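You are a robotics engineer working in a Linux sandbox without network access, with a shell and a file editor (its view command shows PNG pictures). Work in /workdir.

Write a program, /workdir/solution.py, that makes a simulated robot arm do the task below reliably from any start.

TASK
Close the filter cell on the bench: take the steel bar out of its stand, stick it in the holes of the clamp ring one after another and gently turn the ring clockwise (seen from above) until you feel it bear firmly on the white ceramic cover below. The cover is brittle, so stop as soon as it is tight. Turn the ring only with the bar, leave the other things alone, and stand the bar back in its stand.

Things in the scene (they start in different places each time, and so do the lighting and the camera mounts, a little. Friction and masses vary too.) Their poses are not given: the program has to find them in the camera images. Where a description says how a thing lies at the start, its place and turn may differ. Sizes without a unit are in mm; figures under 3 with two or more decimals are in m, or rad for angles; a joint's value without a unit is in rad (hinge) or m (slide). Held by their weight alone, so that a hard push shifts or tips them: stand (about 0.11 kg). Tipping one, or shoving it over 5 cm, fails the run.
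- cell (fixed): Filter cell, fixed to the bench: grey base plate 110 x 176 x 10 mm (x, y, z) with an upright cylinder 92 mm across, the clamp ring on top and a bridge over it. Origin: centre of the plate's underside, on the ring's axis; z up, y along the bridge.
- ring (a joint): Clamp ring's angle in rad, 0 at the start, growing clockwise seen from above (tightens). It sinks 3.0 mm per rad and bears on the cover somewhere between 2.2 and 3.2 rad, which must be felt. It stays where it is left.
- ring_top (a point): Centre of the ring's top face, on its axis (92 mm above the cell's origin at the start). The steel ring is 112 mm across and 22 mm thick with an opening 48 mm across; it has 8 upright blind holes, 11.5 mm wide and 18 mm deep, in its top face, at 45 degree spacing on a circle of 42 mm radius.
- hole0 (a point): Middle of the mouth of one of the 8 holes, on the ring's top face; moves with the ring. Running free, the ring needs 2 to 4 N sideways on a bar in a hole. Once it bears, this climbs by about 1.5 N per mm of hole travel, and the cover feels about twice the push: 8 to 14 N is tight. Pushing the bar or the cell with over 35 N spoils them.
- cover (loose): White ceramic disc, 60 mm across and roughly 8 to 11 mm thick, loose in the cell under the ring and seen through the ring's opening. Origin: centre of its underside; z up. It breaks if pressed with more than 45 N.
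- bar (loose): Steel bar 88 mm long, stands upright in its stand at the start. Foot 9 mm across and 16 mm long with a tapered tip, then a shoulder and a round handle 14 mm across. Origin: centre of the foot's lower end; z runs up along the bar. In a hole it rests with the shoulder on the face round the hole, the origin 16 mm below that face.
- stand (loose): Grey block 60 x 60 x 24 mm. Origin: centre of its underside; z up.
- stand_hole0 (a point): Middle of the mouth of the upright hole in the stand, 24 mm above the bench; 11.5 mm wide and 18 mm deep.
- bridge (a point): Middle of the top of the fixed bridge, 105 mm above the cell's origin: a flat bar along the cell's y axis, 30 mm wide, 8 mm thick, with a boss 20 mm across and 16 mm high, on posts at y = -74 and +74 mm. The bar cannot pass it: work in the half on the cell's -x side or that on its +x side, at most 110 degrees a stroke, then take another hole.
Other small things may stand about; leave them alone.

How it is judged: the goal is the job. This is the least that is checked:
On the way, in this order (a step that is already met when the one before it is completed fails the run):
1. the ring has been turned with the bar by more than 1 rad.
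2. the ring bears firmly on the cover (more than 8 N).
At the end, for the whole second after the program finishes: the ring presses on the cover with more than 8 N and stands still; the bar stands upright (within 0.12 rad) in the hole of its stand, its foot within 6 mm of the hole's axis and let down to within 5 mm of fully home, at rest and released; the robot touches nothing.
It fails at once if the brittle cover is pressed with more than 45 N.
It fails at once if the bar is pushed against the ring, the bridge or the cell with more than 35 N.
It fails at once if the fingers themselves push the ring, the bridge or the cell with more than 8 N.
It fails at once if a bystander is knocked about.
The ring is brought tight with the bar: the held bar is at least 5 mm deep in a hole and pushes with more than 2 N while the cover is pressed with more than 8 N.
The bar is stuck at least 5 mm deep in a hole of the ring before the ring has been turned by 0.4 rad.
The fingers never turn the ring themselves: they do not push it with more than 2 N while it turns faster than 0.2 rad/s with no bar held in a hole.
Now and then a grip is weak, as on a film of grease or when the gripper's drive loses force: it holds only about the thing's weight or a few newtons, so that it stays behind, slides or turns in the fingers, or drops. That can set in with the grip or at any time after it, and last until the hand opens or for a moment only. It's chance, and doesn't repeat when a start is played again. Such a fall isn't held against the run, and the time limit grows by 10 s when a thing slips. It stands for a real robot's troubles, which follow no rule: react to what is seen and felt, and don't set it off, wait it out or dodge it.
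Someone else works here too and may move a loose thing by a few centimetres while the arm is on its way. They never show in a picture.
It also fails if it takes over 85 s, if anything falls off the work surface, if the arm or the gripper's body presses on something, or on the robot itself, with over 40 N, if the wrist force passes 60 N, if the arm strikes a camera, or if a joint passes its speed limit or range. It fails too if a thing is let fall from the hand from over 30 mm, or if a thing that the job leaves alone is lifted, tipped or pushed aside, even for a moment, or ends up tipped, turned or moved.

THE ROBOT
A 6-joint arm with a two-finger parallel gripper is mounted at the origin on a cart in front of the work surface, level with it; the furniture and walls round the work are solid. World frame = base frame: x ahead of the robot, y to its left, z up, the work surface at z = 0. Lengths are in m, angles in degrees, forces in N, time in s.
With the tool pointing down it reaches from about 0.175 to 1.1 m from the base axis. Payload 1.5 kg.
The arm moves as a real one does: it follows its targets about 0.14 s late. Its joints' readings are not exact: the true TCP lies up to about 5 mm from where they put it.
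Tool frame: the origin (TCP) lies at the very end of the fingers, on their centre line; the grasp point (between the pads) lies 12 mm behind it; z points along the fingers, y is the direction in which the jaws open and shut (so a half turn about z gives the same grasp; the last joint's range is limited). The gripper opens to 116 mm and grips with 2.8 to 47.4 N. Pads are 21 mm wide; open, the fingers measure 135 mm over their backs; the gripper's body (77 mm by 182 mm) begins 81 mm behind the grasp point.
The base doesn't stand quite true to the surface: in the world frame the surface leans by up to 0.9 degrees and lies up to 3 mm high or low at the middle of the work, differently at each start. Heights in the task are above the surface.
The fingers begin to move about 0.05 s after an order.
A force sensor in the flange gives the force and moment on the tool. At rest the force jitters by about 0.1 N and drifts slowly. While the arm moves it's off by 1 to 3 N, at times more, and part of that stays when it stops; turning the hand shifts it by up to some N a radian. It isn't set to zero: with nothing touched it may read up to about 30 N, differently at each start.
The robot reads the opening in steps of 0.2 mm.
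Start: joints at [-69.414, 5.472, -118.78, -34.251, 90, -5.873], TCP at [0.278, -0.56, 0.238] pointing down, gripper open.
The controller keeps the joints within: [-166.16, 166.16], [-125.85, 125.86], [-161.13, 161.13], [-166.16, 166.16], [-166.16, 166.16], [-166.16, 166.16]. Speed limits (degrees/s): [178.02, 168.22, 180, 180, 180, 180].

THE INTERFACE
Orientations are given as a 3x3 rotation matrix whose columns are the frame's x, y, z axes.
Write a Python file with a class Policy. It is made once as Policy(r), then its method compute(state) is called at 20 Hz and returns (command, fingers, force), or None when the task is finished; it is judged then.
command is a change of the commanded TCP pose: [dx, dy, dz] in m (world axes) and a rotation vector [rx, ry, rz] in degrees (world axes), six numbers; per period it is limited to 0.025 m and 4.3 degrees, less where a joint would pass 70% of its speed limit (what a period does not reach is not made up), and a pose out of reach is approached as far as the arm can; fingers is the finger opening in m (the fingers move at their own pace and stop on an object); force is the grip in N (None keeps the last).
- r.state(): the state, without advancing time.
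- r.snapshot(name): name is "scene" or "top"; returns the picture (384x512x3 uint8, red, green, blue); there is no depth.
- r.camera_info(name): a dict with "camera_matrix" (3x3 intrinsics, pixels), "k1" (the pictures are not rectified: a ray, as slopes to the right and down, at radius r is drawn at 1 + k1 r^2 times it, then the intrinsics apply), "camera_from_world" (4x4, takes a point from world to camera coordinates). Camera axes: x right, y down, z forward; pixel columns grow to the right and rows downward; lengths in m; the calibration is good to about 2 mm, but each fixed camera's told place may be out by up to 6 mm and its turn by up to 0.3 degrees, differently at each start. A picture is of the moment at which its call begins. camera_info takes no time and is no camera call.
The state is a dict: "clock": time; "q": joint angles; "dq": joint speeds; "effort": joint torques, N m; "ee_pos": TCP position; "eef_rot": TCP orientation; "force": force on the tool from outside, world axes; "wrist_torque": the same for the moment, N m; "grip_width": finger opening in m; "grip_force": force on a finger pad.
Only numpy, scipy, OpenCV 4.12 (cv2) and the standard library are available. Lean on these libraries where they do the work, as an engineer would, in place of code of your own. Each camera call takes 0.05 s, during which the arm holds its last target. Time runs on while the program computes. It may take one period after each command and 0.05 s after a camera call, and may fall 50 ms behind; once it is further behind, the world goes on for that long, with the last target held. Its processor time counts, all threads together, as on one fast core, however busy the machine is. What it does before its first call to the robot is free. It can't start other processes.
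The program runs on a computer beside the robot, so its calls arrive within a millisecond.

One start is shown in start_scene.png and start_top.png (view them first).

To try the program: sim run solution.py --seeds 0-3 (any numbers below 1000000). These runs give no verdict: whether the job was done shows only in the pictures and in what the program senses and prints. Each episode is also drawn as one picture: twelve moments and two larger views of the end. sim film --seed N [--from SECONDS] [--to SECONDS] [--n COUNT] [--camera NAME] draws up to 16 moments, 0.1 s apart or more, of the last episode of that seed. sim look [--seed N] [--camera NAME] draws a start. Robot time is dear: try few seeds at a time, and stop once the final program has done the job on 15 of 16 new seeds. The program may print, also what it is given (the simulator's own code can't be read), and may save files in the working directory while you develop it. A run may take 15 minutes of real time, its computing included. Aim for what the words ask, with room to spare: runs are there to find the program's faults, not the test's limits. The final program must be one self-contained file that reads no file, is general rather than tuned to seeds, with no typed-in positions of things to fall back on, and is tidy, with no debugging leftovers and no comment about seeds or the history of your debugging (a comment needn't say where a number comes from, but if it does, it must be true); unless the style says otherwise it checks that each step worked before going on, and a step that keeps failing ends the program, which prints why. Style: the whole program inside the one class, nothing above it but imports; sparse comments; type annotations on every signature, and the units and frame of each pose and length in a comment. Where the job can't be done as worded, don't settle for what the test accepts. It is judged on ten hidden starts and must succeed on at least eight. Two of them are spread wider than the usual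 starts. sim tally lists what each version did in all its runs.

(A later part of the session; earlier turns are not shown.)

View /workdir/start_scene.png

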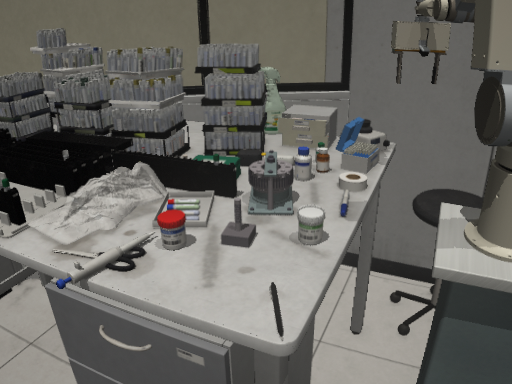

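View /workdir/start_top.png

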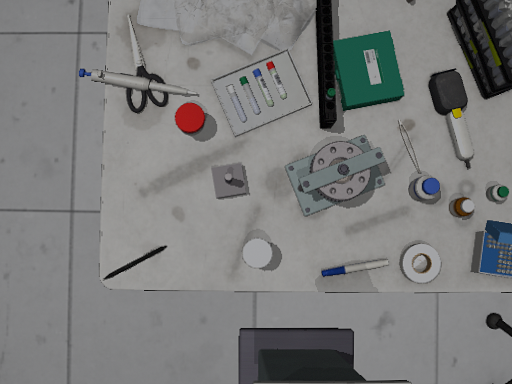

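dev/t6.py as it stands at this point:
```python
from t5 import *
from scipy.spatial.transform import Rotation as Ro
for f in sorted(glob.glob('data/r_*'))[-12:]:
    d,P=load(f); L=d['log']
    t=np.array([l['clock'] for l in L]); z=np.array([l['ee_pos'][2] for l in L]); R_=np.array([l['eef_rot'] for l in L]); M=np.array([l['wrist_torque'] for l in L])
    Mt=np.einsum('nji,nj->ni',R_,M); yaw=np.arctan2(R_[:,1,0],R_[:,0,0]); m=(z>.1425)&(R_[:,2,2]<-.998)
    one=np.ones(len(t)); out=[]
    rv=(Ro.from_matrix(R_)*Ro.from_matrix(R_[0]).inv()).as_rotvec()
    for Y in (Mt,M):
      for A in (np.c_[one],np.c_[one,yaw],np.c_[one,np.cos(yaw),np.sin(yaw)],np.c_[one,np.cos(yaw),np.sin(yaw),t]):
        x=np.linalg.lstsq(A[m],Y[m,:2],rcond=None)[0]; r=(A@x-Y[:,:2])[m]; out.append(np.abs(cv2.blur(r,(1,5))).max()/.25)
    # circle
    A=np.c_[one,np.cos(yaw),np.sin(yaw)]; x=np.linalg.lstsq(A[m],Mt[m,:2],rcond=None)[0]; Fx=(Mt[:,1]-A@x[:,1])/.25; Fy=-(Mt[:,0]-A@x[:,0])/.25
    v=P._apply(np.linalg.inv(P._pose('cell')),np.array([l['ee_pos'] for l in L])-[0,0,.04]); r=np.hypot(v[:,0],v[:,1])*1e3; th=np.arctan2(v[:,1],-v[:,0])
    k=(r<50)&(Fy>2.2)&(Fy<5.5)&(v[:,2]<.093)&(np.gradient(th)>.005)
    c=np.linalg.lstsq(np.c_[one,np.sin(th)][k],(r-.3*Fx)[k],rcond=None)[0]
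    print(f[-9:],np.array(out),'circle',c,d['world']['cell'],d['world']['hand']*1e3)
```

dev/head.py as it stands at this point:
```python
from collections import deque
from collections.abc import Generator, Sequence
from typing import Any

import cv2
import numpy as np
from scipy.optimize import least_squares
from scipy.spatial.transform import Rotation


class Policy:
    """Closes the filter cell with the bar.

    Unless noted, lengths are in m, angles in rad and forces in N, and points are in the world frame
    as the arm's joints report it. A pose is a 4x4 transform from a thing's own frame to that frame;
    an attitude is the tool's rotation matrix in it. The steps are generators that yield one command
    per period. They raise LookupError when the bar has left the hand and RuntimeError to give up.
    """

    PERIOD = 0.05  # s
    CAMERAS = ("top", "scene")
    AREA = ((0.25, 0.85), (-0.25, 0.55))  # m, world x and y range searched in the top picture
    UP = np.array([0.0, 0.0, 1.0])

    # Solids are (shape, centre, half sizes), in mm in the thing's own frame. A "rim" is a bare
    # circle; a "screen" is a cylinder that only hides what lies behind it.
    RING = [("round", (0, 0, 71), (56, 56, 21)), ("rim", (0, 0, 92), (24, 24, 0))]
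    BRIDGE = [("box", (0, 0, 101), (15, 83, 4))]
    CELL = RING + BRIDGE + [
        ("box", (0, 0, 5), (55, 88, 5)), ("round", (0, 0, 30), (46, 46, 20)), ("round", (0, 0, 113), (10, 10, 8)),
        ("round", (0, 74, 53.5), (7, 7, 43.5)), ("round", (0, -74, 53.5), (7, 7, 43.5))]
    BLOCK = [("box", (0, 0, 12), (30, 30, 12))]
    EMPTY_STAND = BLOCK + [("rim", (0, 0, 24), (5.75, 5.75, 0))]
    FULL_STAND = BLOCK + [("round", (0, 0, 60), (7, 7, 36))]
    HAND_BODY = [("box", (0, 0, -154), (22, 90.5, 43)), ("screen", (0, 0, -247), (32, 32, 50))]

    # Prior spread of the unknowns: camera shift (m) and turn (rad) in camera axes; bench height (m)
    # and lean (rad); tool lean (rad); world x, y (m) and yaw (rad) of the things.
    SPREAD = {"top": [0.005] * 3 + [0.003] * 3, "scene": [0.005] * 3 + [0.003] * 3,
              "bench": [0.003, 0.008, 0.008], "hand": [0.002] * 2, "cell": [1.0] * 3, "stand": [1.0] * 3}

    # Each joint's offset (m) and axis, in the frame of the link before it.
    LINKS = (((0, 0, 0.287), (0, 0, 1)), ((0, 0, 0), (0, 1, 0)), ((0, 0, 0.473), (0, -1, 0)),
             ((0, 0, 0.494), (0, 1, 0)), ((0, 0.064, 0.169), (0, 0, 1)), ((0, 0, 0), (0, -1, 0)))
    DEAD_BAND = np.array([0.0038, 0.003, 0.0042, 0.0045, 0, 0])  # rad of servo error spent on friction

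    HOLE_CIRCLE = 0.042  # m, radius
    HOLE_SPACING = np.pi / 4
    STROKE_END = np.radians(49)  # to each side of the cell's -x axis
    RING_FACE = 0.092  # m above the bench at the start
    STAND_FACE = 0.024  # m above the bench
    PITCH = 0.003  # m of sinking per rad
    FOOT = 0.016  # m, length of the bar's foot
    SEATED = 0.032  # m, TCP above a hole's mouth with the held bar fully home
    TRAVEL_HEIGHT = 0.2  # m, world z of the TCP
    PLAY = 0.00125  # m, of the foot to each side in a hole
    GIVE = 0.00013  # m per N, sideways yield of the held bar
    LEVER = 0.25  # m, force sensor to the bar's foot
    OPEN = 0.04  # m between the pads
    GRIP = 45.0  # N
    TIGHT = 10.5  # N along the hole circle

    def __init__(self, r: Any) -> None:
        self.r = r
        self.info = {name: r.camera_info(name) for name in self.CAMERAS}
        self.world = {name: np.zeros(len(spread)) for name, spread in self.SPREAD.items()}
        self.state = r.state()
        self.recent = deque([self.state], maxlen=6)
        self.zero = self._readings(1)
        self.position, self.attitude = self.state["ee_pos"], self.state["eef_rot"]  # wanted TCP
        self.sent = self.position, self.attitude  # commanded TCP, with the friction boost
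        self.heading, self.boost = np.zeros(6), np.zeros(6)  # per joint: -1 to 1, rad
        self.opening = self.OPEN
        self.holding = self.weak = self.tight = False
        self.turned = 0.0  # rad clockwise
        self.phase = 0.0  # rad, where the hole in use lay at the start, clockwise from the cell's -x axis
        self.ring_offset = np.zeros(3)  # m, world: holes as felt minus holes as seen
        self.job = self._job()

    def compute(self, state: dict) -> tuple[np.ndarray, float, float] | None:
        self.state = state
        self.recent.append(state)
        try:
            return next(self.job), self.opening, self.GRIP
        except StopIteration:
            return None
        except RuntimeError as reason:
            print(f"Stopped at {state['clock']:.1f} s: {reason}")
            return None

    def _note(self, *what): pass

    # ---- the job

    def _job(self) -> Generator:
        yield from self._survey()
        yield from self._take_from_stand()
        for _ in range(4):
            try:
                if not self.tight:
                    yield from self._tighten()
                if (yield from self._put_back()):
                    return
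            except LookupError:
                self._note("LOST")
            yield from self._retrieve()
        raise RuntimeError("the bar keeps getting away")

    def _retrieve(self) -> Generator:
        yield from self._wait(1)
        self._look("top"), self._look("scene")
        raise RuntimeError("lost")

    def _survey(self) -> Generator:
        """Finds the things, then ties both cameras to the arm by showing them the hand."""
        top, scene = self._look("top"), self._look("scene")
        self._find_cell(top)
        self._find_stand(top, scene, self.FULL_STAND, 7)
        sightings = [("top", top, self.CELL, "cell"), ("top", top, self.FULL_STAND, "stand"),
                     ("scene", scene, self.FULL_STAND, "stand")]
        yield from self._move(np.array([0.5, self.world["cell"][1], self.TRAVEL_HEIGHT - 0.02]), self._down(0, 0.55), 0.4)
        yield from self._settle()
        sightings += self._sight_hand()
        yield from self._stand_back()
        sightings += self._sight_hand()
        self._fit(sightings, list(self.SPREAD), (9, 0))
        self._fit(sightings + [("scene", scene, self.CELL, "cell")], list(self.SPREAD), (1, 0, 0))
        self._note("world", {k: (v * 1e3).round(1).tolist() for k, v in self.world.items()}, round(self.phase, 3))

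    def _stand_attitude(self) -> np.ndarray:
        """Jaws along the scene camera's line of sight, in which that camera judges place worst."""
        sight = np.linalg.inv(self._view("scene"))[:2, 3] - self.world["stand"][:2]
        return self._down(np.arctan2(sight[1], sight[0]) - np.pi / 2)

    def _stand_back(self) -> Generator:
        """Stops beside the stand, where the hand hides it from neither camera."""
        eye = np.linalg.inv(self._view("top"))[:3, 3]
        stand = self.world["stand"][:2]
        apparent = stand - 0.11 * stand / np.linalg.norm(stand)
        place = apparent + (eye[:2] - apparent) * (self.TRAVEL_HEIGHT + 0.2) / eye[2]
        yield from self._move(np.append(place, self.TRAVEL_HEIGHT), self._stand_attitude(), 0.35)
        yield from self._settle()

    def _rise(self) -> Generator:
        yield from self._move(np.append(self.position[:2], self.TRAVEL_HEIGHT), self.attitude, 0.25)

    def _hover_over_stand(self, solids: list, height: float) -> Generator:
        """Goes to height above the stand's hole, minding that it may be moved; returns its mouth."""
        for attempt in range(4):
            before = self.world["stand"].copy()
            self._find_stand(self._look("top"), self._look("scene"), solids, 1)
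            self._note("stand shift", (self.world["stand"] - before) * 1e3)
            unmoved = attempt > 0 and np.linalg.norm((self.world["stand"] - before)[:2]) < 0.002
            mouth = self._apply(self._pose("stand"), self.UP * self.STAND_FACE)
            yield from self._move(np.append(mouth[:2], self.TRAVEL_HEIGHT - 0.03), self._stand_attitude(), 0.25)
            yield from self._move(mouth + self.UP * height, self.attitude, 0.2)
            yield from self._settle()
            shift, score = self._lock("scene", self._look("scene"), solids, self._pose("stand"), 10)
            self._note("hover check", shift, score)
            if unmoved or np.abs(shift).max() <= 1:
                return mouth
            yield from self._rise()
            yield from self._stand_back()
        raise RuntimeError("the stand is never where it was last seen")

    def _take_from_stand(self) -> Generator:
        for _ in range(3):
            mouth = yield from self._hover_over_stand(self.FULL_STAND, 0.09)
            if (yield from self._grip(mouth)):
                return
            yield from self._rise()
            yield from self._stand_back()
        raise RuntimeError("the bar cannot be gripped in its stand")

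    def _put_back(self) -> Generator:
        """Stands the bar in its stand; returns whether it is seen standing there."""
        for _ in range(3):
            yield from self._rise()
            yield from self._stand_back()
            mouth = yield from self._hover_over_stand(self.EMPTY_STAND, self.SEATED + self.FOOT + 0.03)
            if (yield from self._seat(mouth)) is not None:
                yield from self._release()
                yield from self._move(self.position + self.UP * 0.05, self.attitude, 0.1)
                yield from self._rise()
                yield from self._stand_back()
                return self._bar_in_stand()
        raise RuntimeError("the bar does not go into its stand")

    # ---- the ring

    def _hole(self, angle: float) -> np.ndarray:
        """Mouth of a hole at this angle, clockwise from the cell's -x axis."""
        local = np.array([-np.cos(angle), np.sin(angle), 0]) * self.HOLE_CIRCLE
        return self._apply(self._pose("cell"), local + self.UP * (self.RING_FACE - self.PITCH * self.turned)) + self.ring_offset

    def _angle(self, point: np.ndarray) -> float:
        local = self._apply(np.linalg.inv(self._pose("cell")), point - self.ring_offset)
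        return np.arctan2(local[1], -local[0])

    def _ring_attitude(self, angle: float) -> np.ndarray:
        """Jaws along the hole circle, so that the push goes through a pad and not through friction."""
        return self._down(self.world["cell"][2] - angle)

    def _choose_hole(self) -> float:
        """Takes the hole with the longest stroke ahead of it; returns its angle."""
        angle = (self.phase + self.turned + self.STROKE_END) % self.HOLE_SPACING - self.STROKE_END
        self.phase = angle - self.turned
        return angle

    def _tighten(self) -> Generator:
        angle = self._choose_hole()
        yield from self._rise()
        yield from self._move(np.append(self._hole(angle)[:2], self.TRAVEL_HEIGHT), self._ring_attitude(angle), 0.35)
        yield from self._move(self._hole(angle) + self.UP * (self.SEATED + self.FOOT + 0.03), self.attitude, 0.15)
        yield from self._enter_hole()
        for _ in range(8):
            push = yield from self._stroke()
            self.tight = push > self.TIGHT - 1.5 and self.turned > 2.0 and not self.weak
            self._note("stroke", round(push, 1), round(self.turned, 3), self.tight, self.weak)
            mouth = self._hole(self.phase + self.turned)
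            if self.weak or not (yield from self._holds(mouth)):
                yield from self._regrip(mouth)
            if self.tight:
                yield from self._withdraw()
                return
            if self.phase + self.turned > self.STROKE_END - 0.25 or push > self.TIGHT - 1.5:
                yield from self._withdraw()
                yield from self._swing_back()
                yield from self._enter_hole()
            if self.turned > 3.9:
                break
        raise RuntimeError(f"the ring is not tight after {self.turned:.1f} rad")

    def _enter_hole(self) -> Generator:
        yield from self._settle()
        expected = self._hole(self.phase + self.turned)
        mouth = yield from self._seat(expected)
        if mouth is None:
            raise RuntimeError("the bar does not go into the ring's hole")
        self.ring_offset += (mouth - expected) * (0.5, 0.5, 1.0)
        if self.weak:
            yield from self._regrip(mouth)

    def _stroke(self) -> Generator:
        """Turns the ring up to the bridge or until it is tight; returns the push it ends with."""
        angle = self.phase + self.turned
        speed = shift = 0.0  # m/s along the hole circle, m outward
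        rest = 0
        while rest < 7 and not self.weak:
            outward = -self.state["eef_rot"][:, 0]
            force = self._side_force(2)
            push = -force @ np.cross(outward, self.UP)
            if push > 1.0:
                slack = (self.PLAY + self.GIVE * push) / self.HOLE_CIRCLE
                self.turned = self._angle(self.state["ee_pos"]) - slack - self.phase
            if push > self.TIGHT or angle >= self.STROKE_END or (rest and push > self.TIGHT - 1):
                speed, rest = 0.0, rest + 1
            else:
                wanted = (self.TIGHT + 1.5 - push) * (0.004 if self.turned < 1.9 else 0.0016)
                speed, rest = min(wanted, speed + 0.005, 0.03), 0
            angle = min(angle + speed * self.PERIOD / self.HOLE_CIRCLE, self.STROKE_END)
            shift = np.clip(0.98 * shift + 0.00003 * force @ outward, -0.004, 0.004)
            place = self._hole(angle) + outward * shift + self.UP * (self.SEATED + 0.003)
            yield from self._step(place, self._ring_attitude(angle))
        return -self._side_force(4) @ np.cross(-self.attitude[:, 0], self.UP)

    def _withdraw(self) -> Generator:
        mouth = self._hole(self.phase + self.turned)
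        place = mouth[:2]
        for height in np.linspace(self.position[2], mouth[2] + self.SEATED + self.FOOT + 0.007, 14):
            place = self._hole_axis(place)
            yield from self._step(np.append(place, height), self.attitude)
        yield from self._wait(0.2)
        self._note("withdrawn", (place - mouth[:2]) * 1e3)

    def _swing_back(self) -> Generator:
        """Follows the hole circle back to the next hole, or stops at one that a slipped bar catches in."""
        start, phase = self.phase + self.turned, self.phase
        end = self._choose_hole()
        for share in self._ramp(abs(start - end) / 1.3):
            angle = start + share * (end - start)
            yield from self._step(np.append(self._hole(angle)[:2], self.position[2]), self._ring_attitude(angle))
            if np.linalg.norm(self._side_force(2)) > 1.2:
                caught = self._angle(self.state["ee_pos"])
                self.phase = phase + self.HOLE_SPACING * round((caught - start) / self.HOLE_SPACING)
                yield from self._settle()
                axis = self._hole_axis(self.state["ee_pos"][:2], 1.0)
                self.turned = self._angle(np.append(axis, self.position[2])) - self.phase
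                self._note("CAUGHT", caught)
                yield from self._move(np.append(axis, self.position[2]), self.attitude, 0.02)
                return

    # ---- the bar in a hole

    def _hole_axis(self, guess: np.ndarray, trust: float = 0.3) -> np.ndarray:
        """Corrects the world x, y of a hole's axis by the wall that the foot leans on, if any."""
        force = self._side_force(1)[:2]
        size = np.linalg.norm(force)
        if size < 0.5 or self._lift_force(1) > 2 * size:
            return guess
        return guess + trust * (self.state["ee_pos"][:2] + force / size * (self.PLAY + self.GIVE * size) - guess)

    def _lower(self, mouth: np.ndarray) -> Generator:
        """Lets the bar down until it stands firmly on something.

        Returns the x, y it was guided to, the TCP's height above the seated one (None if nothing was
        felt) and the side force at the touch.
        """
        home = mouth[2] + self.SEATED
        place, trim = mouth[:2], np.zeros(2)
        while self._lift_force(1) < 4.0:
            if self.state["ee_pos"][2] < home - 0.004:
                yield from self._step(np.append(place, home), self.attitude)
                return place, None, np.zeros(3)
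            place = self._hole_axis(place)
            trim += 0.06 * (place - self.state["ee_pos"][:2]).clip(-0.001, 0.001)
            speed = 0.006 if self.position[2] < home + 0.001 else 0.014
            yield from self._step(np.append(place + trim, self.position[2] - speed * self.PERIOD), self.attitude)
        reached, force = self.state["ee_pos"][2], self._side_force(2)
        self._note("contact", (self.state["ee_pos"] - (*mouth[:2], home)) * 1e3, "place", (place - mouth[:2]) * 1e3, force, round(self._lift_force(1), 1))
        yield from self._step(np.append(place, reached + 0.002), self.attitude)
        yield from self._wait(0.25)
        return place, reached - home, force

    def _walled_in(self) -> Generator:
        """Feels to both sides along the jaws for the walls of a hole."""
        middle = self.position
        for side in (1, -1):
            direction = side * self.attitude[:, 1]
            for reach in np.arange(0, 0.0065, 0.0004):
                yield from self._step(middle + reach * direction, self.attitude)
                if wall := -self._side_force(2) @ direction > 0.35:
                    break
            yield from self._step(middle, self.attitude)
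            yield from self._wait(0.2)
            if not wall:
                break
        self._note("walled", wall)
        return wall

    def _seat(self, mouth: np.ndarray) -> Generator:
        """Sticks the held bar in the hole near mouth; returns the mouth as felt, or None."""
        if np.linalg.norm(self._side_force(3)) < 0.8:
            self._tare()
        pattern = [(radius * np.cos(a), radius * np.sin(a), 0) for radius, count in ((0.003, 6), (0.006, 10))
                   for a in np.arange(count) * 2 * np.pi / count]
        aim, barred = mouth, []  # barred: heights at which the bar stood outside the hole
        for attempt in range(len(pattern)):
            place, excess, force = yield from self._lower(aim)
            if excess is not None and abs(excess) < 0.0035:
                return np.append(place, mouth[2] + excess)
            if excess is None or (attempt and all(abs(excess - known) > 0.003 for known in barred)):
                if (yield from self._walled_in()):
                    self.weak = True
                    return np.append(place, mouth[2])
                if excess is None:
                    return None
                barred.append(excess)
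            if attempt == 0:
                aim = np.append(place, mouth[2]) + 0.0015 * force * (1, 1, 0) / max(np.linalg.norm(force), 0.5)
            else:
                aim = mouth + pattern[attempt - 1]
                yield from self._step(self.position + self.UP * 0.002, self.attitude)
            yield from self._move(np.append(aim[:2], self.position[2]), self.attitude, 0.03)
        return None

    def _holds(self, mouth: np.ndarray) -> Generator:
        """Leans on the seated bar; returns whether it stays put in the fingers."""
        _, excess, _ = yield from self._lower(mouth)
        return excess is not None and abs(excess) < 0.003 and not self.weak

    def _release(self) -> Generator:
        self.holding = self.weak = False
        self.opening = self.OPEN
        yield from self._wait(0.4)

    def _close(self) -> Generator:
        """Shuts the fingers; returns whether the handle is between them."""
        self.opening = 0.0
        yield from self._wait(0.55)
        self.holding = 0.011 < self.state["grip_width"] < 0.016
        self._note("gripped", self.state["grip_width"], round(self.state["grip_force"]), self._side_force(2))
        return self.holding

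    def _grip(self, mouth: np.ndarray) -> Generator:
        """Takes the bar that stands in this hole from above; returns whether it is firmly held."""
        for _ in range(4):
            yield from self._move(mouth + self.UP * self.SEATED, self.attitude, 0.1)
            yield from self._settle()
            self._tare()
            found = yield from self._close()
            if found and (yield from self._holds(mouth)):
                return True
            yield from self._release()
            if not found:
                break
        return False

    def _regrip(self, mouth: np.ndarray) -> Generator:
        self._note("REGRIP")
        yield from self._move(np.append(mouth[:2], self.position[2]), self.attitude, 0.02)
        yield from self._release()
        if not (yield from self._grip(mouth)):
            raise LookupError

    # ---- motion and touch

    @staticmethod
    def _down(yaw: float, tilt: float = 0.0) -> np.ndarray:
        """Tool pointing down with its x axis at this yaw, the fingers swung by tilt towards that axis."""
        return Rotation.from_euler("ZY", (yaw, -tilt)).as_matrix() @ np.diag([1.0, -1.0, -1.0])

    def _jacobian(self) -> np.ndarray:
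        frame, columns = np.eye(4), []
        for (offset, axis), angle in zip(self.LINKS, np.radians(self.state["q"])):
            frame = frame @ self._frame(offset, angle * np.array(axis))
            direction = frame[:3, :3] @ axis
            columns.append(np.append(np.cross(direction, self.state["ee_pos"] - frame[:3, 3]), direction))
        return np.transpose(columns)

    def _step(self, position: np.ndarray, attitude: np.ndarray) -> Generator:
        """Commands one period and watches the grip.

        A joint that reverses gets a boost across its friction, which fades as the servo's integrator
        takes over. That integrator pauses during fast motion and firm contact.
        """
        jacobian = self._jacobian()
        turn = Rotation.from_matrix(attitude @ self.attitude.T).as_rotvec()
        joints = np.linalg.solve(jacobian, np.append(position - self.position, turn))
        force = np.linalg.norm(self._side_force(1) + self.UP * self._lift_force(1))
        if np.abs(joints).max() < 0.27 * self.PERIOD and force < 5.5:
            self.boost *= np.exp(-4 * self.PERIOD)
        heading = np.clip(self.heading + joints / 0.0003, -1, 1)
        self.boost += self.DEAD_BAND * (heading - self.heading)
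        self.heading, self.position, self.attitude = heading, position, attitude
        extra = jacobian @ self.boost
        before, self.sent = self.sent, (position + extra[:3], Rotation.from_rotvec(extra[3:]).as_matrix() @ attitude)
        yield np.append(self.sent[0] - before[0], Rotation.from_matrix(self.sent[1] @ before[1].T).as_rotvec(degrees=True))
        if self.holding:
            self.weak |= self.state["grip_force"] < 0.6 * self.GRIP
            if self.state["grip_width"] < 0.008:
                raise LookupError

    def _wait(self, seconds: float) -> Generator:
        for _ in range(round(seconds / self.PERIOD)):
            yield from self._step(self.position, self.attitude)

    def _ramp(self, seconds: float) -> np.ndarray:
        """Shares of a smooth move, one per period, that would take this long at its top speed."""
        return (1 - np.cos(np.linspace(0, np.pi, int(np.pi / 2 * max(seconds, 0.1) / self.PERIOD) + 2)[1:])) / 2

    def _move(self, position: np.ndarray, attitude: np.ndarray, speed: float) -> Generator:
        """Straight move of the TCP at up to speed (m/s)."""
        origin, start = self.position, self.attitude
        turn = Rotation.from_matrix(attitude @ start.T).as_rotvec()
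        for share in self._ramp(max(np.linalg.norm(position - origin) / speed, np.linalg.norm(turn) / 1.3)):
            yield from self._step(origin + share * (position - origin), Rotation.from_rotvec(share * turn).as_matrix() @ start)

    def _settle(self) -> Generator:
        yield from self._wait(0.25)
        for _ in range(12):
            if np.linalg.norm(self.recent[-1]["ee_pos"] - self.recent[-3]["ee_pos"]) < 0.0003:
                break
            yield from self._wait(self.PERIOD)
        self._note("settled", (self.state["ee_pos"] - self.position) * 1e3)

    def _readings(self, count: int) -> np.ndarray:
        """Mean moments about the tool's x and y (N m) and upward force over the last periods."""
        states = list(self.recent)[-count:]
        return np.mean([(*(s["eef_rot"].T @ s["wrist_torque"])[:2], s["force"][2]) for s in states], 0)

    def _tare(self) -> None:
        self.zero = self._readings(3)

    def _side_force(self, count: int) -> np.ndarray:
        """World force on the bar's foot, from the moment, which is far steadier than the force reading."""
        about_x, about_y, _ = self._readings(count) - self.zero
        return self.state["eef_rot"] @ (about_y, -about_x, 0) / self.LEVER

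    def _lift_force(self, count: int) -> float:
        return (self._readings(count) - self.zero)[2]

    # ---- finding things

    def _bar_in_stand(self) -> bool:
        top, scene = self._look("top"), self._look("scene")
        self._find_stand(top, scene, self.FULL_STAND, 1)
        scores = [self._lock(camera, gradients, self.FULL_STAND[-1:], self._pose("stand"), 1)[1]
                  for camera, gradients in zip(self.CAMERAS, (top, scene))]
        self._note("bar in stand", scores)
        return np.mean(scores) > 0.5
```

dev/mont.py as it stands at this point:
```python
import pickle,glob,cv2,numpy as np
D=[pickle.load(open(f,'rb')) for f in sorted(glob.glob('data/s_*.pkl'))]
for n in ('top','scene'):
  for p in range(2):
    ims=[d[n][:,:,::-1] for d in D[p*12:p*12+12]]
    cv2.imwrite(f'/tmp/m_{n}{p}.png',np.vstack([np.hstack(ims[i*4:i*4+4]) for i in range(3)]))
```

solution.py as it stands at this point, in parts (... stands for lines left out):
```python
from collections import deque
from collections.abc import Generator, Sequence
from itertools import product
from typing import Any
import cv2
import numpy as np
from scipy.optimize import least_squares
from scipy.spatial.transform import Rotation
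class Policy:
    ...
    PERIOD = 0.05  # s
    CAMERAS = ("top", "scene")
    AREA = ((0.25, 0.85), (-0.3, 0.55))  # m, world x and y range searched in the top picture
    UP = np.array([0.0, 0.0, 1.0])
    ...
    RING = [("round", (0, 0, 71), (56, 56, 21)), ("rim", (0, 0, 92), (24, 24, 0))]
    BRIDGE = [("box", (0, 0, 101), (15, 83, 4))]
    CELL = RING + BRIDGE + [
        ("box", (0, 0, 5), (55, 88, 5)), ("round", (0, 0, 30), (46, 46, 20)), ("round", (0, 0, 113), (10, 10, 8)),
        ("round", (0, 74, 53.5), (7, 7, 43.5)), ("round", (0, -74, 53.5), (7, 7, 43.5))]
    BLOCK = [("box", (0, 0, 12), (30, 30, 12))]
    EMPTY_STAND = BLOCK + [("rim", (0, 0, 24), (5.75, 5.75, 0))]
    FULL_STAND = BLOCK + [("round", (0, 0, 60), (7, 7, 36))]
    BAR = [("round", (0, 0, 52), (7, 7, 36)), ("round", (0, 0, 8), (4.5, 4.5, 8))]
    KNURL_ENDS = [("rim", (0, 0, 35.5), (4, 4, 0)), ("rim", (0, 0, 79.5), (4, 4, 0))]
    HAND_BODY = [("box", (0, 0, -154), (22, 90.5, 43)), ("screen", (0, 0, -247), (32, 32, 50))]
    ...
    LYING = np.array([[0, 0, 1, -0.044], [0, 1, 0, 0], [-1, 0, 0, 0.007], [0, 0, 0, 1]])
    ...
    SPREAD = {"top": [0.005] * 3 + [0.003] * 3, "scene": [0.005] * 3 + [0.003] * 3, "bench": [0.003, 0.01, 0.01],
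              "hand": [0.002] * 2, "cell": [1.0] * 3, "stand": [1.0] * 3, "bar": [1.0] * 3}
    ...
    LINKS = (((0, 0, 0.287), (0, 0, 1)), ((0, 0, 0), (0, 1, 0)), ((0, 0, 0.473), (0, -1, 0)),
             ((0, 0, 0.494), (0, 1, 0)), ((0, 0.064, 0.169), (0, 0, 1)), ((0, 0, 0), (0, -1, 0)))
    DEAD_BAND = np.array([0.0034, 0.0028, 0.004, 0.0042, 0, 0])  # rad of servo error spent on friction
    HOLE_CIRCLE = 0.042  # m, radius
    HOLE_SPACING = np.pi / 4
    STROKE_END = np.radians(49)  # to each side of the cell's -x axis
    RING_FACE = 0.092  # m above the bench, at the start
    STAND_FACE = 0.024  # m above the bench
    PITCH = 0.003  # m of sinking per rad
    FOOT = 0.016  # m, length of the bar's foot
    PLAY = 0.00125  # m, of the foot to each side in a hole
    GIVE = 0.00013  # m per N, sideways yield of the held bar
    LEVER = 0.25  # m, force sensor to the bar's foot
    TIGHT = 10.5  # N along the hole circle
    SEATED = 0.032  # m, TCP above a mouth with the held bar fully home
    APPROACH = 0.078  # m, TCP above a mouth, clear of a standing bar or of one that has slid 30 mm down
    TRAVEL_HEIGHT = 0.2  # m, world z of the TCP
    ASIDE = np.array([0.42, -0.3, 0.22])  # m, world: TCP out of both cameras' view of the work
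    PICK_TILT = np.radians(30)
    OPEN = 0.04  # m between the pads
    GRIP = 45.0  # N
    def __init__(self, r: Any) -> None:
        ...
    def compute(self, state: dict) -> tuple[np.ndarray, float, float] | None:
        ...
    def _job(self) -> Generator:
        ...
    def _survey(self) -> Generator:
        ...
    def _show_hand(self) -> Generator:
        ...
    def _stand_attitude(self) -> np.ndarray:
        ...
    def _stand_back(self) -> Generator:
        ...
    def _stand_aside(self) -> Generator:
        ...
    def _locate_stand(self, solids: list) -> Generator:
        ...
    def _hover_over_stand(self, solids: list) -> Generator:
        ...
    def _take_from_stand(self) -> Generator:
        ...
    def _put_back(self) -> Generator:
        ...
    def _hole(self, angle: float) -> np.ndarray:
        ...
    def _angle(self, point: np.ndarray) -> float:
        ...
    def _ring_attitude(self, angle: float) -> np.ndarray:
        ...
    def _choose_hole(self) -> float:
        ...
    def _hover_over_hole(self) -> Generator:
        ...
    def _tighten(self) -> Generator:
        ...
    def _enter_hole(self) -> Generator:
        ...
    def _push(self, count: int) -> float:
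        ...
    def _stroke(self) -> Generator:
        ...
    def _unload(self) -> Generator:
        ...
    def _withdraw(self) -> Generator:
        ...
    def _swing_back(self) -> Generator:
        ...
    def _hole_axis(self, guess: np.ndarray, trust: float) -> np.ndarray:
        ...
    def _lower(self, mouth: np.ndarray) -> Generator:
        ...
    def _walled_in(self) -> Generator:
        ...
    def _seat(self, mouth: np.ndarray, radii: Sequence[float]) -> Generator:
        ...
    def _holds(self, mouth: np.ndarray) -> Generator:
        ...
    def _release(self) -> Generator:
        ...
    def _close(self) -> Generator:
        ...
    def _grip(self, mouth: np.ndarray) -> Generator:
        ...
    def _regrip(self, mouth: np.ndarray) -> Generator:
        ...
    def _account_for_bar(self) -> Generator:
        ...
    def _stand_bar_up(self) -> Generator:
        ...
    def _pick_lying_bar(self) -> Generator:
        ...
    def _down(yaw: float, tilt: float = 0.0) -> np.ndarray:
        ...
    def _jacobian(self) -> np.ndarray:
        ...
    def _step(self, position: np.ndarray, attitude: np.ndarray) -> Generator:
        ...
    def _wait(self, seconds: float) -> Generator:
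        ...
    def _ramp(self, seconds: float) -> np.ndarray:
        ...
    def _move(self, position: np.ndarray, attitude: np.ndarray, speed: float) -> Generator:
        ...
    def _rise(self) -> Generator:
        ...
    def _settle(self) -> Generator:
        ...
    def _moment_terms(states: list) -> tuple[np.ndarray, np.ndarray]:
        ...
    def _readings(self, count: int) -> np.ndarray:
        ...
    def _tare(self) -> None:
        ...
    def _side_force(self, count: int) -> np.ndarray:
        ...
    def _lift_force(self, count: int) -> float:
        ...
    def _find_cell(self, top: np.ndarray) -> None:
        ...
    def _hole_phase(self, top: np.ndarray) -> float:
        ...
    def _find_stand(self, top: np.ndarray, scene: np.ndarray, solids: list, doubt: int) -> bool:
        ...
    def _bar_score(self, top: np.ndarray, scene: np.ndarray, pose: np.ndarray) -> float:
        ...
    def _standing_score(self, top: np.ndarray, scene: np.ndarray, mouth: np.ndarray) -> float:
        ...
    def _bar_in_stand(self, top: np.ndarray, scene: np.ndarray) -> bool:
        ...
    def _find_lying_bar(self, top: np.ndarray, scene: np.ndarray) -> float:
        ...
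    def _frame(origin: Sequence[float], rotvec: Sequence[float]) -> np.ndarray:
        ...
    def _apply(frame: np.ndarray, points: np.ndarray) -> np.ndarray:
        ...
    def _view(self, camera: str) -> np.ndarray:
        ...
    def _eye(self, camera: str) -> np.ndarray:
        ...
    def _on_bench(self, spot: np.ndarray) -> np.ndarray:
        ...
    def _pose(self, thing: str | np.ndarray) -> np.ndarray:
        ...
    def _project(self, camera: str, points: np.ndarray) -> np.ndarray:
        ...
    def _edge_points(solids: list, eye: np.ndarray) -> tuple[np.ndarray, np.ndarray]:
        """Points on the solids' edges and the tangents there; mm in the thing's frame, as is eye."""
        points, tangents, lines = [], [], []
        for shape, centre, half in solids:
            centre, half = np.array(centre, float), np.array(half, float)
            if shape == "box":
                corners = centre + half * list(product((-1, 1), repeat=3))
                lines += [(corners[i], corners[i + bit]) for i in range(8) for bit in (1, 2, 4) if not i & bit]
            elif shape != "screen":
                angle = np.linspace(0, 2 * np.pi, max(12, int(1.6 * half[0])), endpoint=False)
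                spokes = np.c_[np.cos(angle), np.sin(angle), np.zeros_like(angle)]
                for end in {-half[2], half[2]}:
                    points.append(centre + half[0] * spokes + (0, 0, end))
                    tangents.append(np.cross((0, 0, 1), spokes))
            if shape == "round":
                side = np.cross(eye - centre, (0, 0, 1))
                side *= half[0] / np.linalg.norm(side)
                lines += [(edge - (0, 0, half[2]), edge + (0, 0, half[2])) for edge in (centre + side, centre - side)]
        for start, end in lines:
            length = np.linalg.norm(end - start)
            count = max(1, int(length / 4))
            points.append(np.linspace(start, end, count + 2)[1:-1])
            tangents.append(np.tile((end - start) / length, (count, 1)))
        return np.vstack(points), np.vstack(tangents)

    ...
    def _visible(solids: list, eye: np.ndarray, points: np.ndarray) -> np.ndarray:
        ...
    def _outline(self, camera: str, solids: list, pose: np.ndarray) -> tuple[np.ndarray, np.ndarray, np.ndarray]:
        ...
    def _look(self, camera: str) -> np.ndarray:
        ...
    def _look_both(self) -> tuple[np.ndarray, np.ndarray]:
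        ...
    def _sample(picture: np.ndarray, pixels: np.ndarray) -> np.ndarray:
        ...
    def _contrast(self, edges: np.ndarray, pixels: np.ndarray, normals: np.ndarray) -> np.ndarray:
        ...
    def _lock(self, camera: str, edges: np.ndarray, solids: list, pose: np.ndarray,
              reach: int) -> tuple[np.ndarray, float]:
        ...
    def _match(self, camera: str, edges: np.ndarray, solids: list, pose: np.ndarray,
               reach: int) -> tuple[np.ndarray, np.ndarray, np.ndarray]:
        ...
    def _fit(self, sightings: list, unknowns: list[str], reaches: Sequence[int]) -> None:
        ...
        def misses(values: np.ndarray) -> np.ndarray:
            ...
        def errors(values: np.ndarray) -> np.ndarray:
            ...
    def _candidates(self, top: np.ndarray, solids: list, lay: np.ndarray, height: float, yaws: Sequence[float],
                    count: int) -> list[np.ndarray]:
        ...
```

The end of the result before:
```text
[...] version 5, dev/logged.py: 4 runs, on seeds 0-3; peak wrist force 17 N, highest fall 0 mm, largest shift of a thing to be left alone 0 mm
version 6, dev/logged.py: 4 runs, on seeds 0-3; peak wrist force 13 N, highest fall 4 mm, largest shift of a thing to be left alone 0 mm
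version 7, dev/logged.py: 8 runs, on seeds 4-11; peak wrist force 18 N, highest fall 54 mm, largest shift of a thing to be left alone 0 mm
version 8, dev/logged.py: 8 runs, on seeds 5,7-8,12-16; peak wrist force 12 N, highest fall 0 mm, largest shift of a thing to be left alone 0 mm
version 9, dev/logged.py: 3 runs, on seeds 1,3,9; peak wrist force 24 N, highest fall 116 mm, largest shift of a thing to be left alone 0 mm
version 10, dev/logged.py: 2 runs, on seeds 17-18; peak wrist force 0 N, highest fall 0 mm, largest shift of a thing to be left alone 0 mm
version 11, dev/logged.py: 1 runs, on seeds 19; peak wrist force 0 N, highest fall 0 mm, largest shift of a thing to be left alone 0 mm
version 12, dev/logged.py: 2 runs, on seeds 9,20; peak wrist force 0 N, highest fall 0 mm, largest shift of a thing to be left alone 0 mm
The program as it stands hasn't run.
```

```bash
cd /workdir && python3 - <<'E'
s=open('dev/src.py').read()
s=s.replace("""                side = np.cross(eye - centre, (0, 0, 1))
                side *= half[0] / np.linalg.norm(side)
""","""                bearing = np.arctan2(eye[1] - centre[1], eye[0] - centre[0])
                side = half[0] * np.array([-np.sin(bearing), np.cos(bearing), 0])
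""")
open('dev/src.py','w').write(s)
E
grep -v "self._note(" dev/src.py > solution.py
cat > dev/t6.py <<'E'
import sys,pickle,glob,time; sys.path.insert(0,'.'); sys.path.insert(0,'dev')
from src import *
np.set_printoptions(precision=3,suppress=True,linewidth=200)
class R:
    def __init__(s,d): s.d=d
    def camera_info(s,n): return s.d[n+'_info']
    def snapshot(s,n): return s.d[n]
    def state(s): return s.d['state']
class P(Policy):
    def _note(s,*w): s.w=w
for f in sorted(glob.glob('data/s_*.pkl')):
    p=P(R(pickle.load(open(f,'rb')))); t=time.process_time(); top,sc=p.first_look; p._find_cell(top)
    cs=p._lock("top", top, p.CELL, p._pose("cell"), 0)[1]
    ok=p._find_stand(top,sc,p.FULL_STAND,7)
    print(f[-12:],np.degrees(p.phase).round(2),round(cs,2),p.world['cell'],ok,p.w[1],p.world['stand'],round(time.process_time()-t,2))
E
python3 dev/t6.py
```

```text
93633941.pkl 0.5 0.7 [ 0.562  0.013 -0.054] True [0.751 0.396] [0.57  0.389 0.666] 0.53
38912200.pkl 1.0 0.68 [0.528 0.01  0.05 ] True [0.783 0.496] [0.531 0.33  1.287] 0.51
14486568.pkl -0.0 0.71 [ 0.552 -0.11  -0.849] True [0.792 0.575] [0.546 0.304 1.453] 0.52
04392518.pkl -0.0 0.72 [ 0.536 -0.058 -0.305] True [0.742 0.49 ] [0.54  0.366 0.346] 0.5
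68923209.pkl -0.25 0.69 [0.477 0.134 0.293] True [0.815 0.513] [0.576 0.243 0.519] 0.5
12098990.pkl 0.5 0.68 [ 0.549  0.01  -0.005] True [0.797 0.481] [0.457 0.204 0.672] 0.52
95978893.pkl -1.0 0.64 [ 0.542  0.073 -0.163] True [0.736 0.446] [0.527 0.292 0.451] 0.5
43356649.pkl 0.25 0.68 [0.523 0.15  0.047] True [0.802 0.42 ] [ 0.403  0.216 -0.007] 0.49
33343483.pkl -0.0 0.68 [ 0.582 -0.023  0.477] True [0.731 0.497] [0.426 0.254 0.671] 0.49
70587412.pkl -0.0 0.76 [0.532 0.045 0.317] True [0.757 0.485] [0.523 0.328 0.395] 0.48
43113335.pkl -0.5 0.72 [ 0.516  0.02  -0.518] True [0.685 0.388] [0.426 0.202 0.419] 0.54
58369564.pkl -0.5 0.66 [ 0.503  0.01  -0.105] True [0.796 0.401] [0.591 0.397 1.064] 0.51
86305979.pkl 0.25 0.69 [ 0.522  0.109 -0.17 ] True [0.842 0.495] [0.519 0.333 1.439] 0.52
56531536.pkl -0.0 0.69 [ 0.534  0.041 -0.537] True [0.816 0.496] [0.618 0.318 0.426] 0.51
31404733.pkl -0.0 0.7 [0.463 0.073 0.677] True [0.819 0.501] [0.521 0.338 1.435] 0.39
03227185.pkl 0.25 0.66 [ 0.554 -0.019 -0.275] True [0.8   0.474] [0.483 0.326 0.901] 0.36
40078318.pkl -1.0 0.69 [ 0.494  0.058 -0.093] True [0.817 0.516] [0.564 0.252 0.64 ] 0.42
29165644.pkl 0.5 0.66 [ 0.506  0.059 -0.067] True [0.763 0.468] [0.546 0.271 0.463] 0.45
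16392307.pkl -0.25 0.71 [ 0.539  0.047 -0.451] True [0.801 0.52 ] [0.621 0.301 0.629] 0.5
12929579.pkl -0.0 0.66 [0.549 0.021 0.045] True [0.784 0.456] [0.385 0.218 0.948] 0.43
30300087.pkl -0.25 0.72 [ 0.507  0.169 -0.295] True [0.812 0.458] [0.585 0.351 0.299] 0.36
35510814.pkl 0.25 0.65 [ 0.544  0.086 -0.161] True [0.804 0.505] [0.509 0.261 0.489] 0.43
77966158.pkl -0.25 0.66 [0.488 0.056 0.321] True [0.793 0.455] [0.516 0.287 1.17 ] 0.43
74412069.pkl 0.75 0.69 [ 0.494 -0.007  0.011] True [0.752 0.448] [0.505 0.188 1.284] 0.44
```

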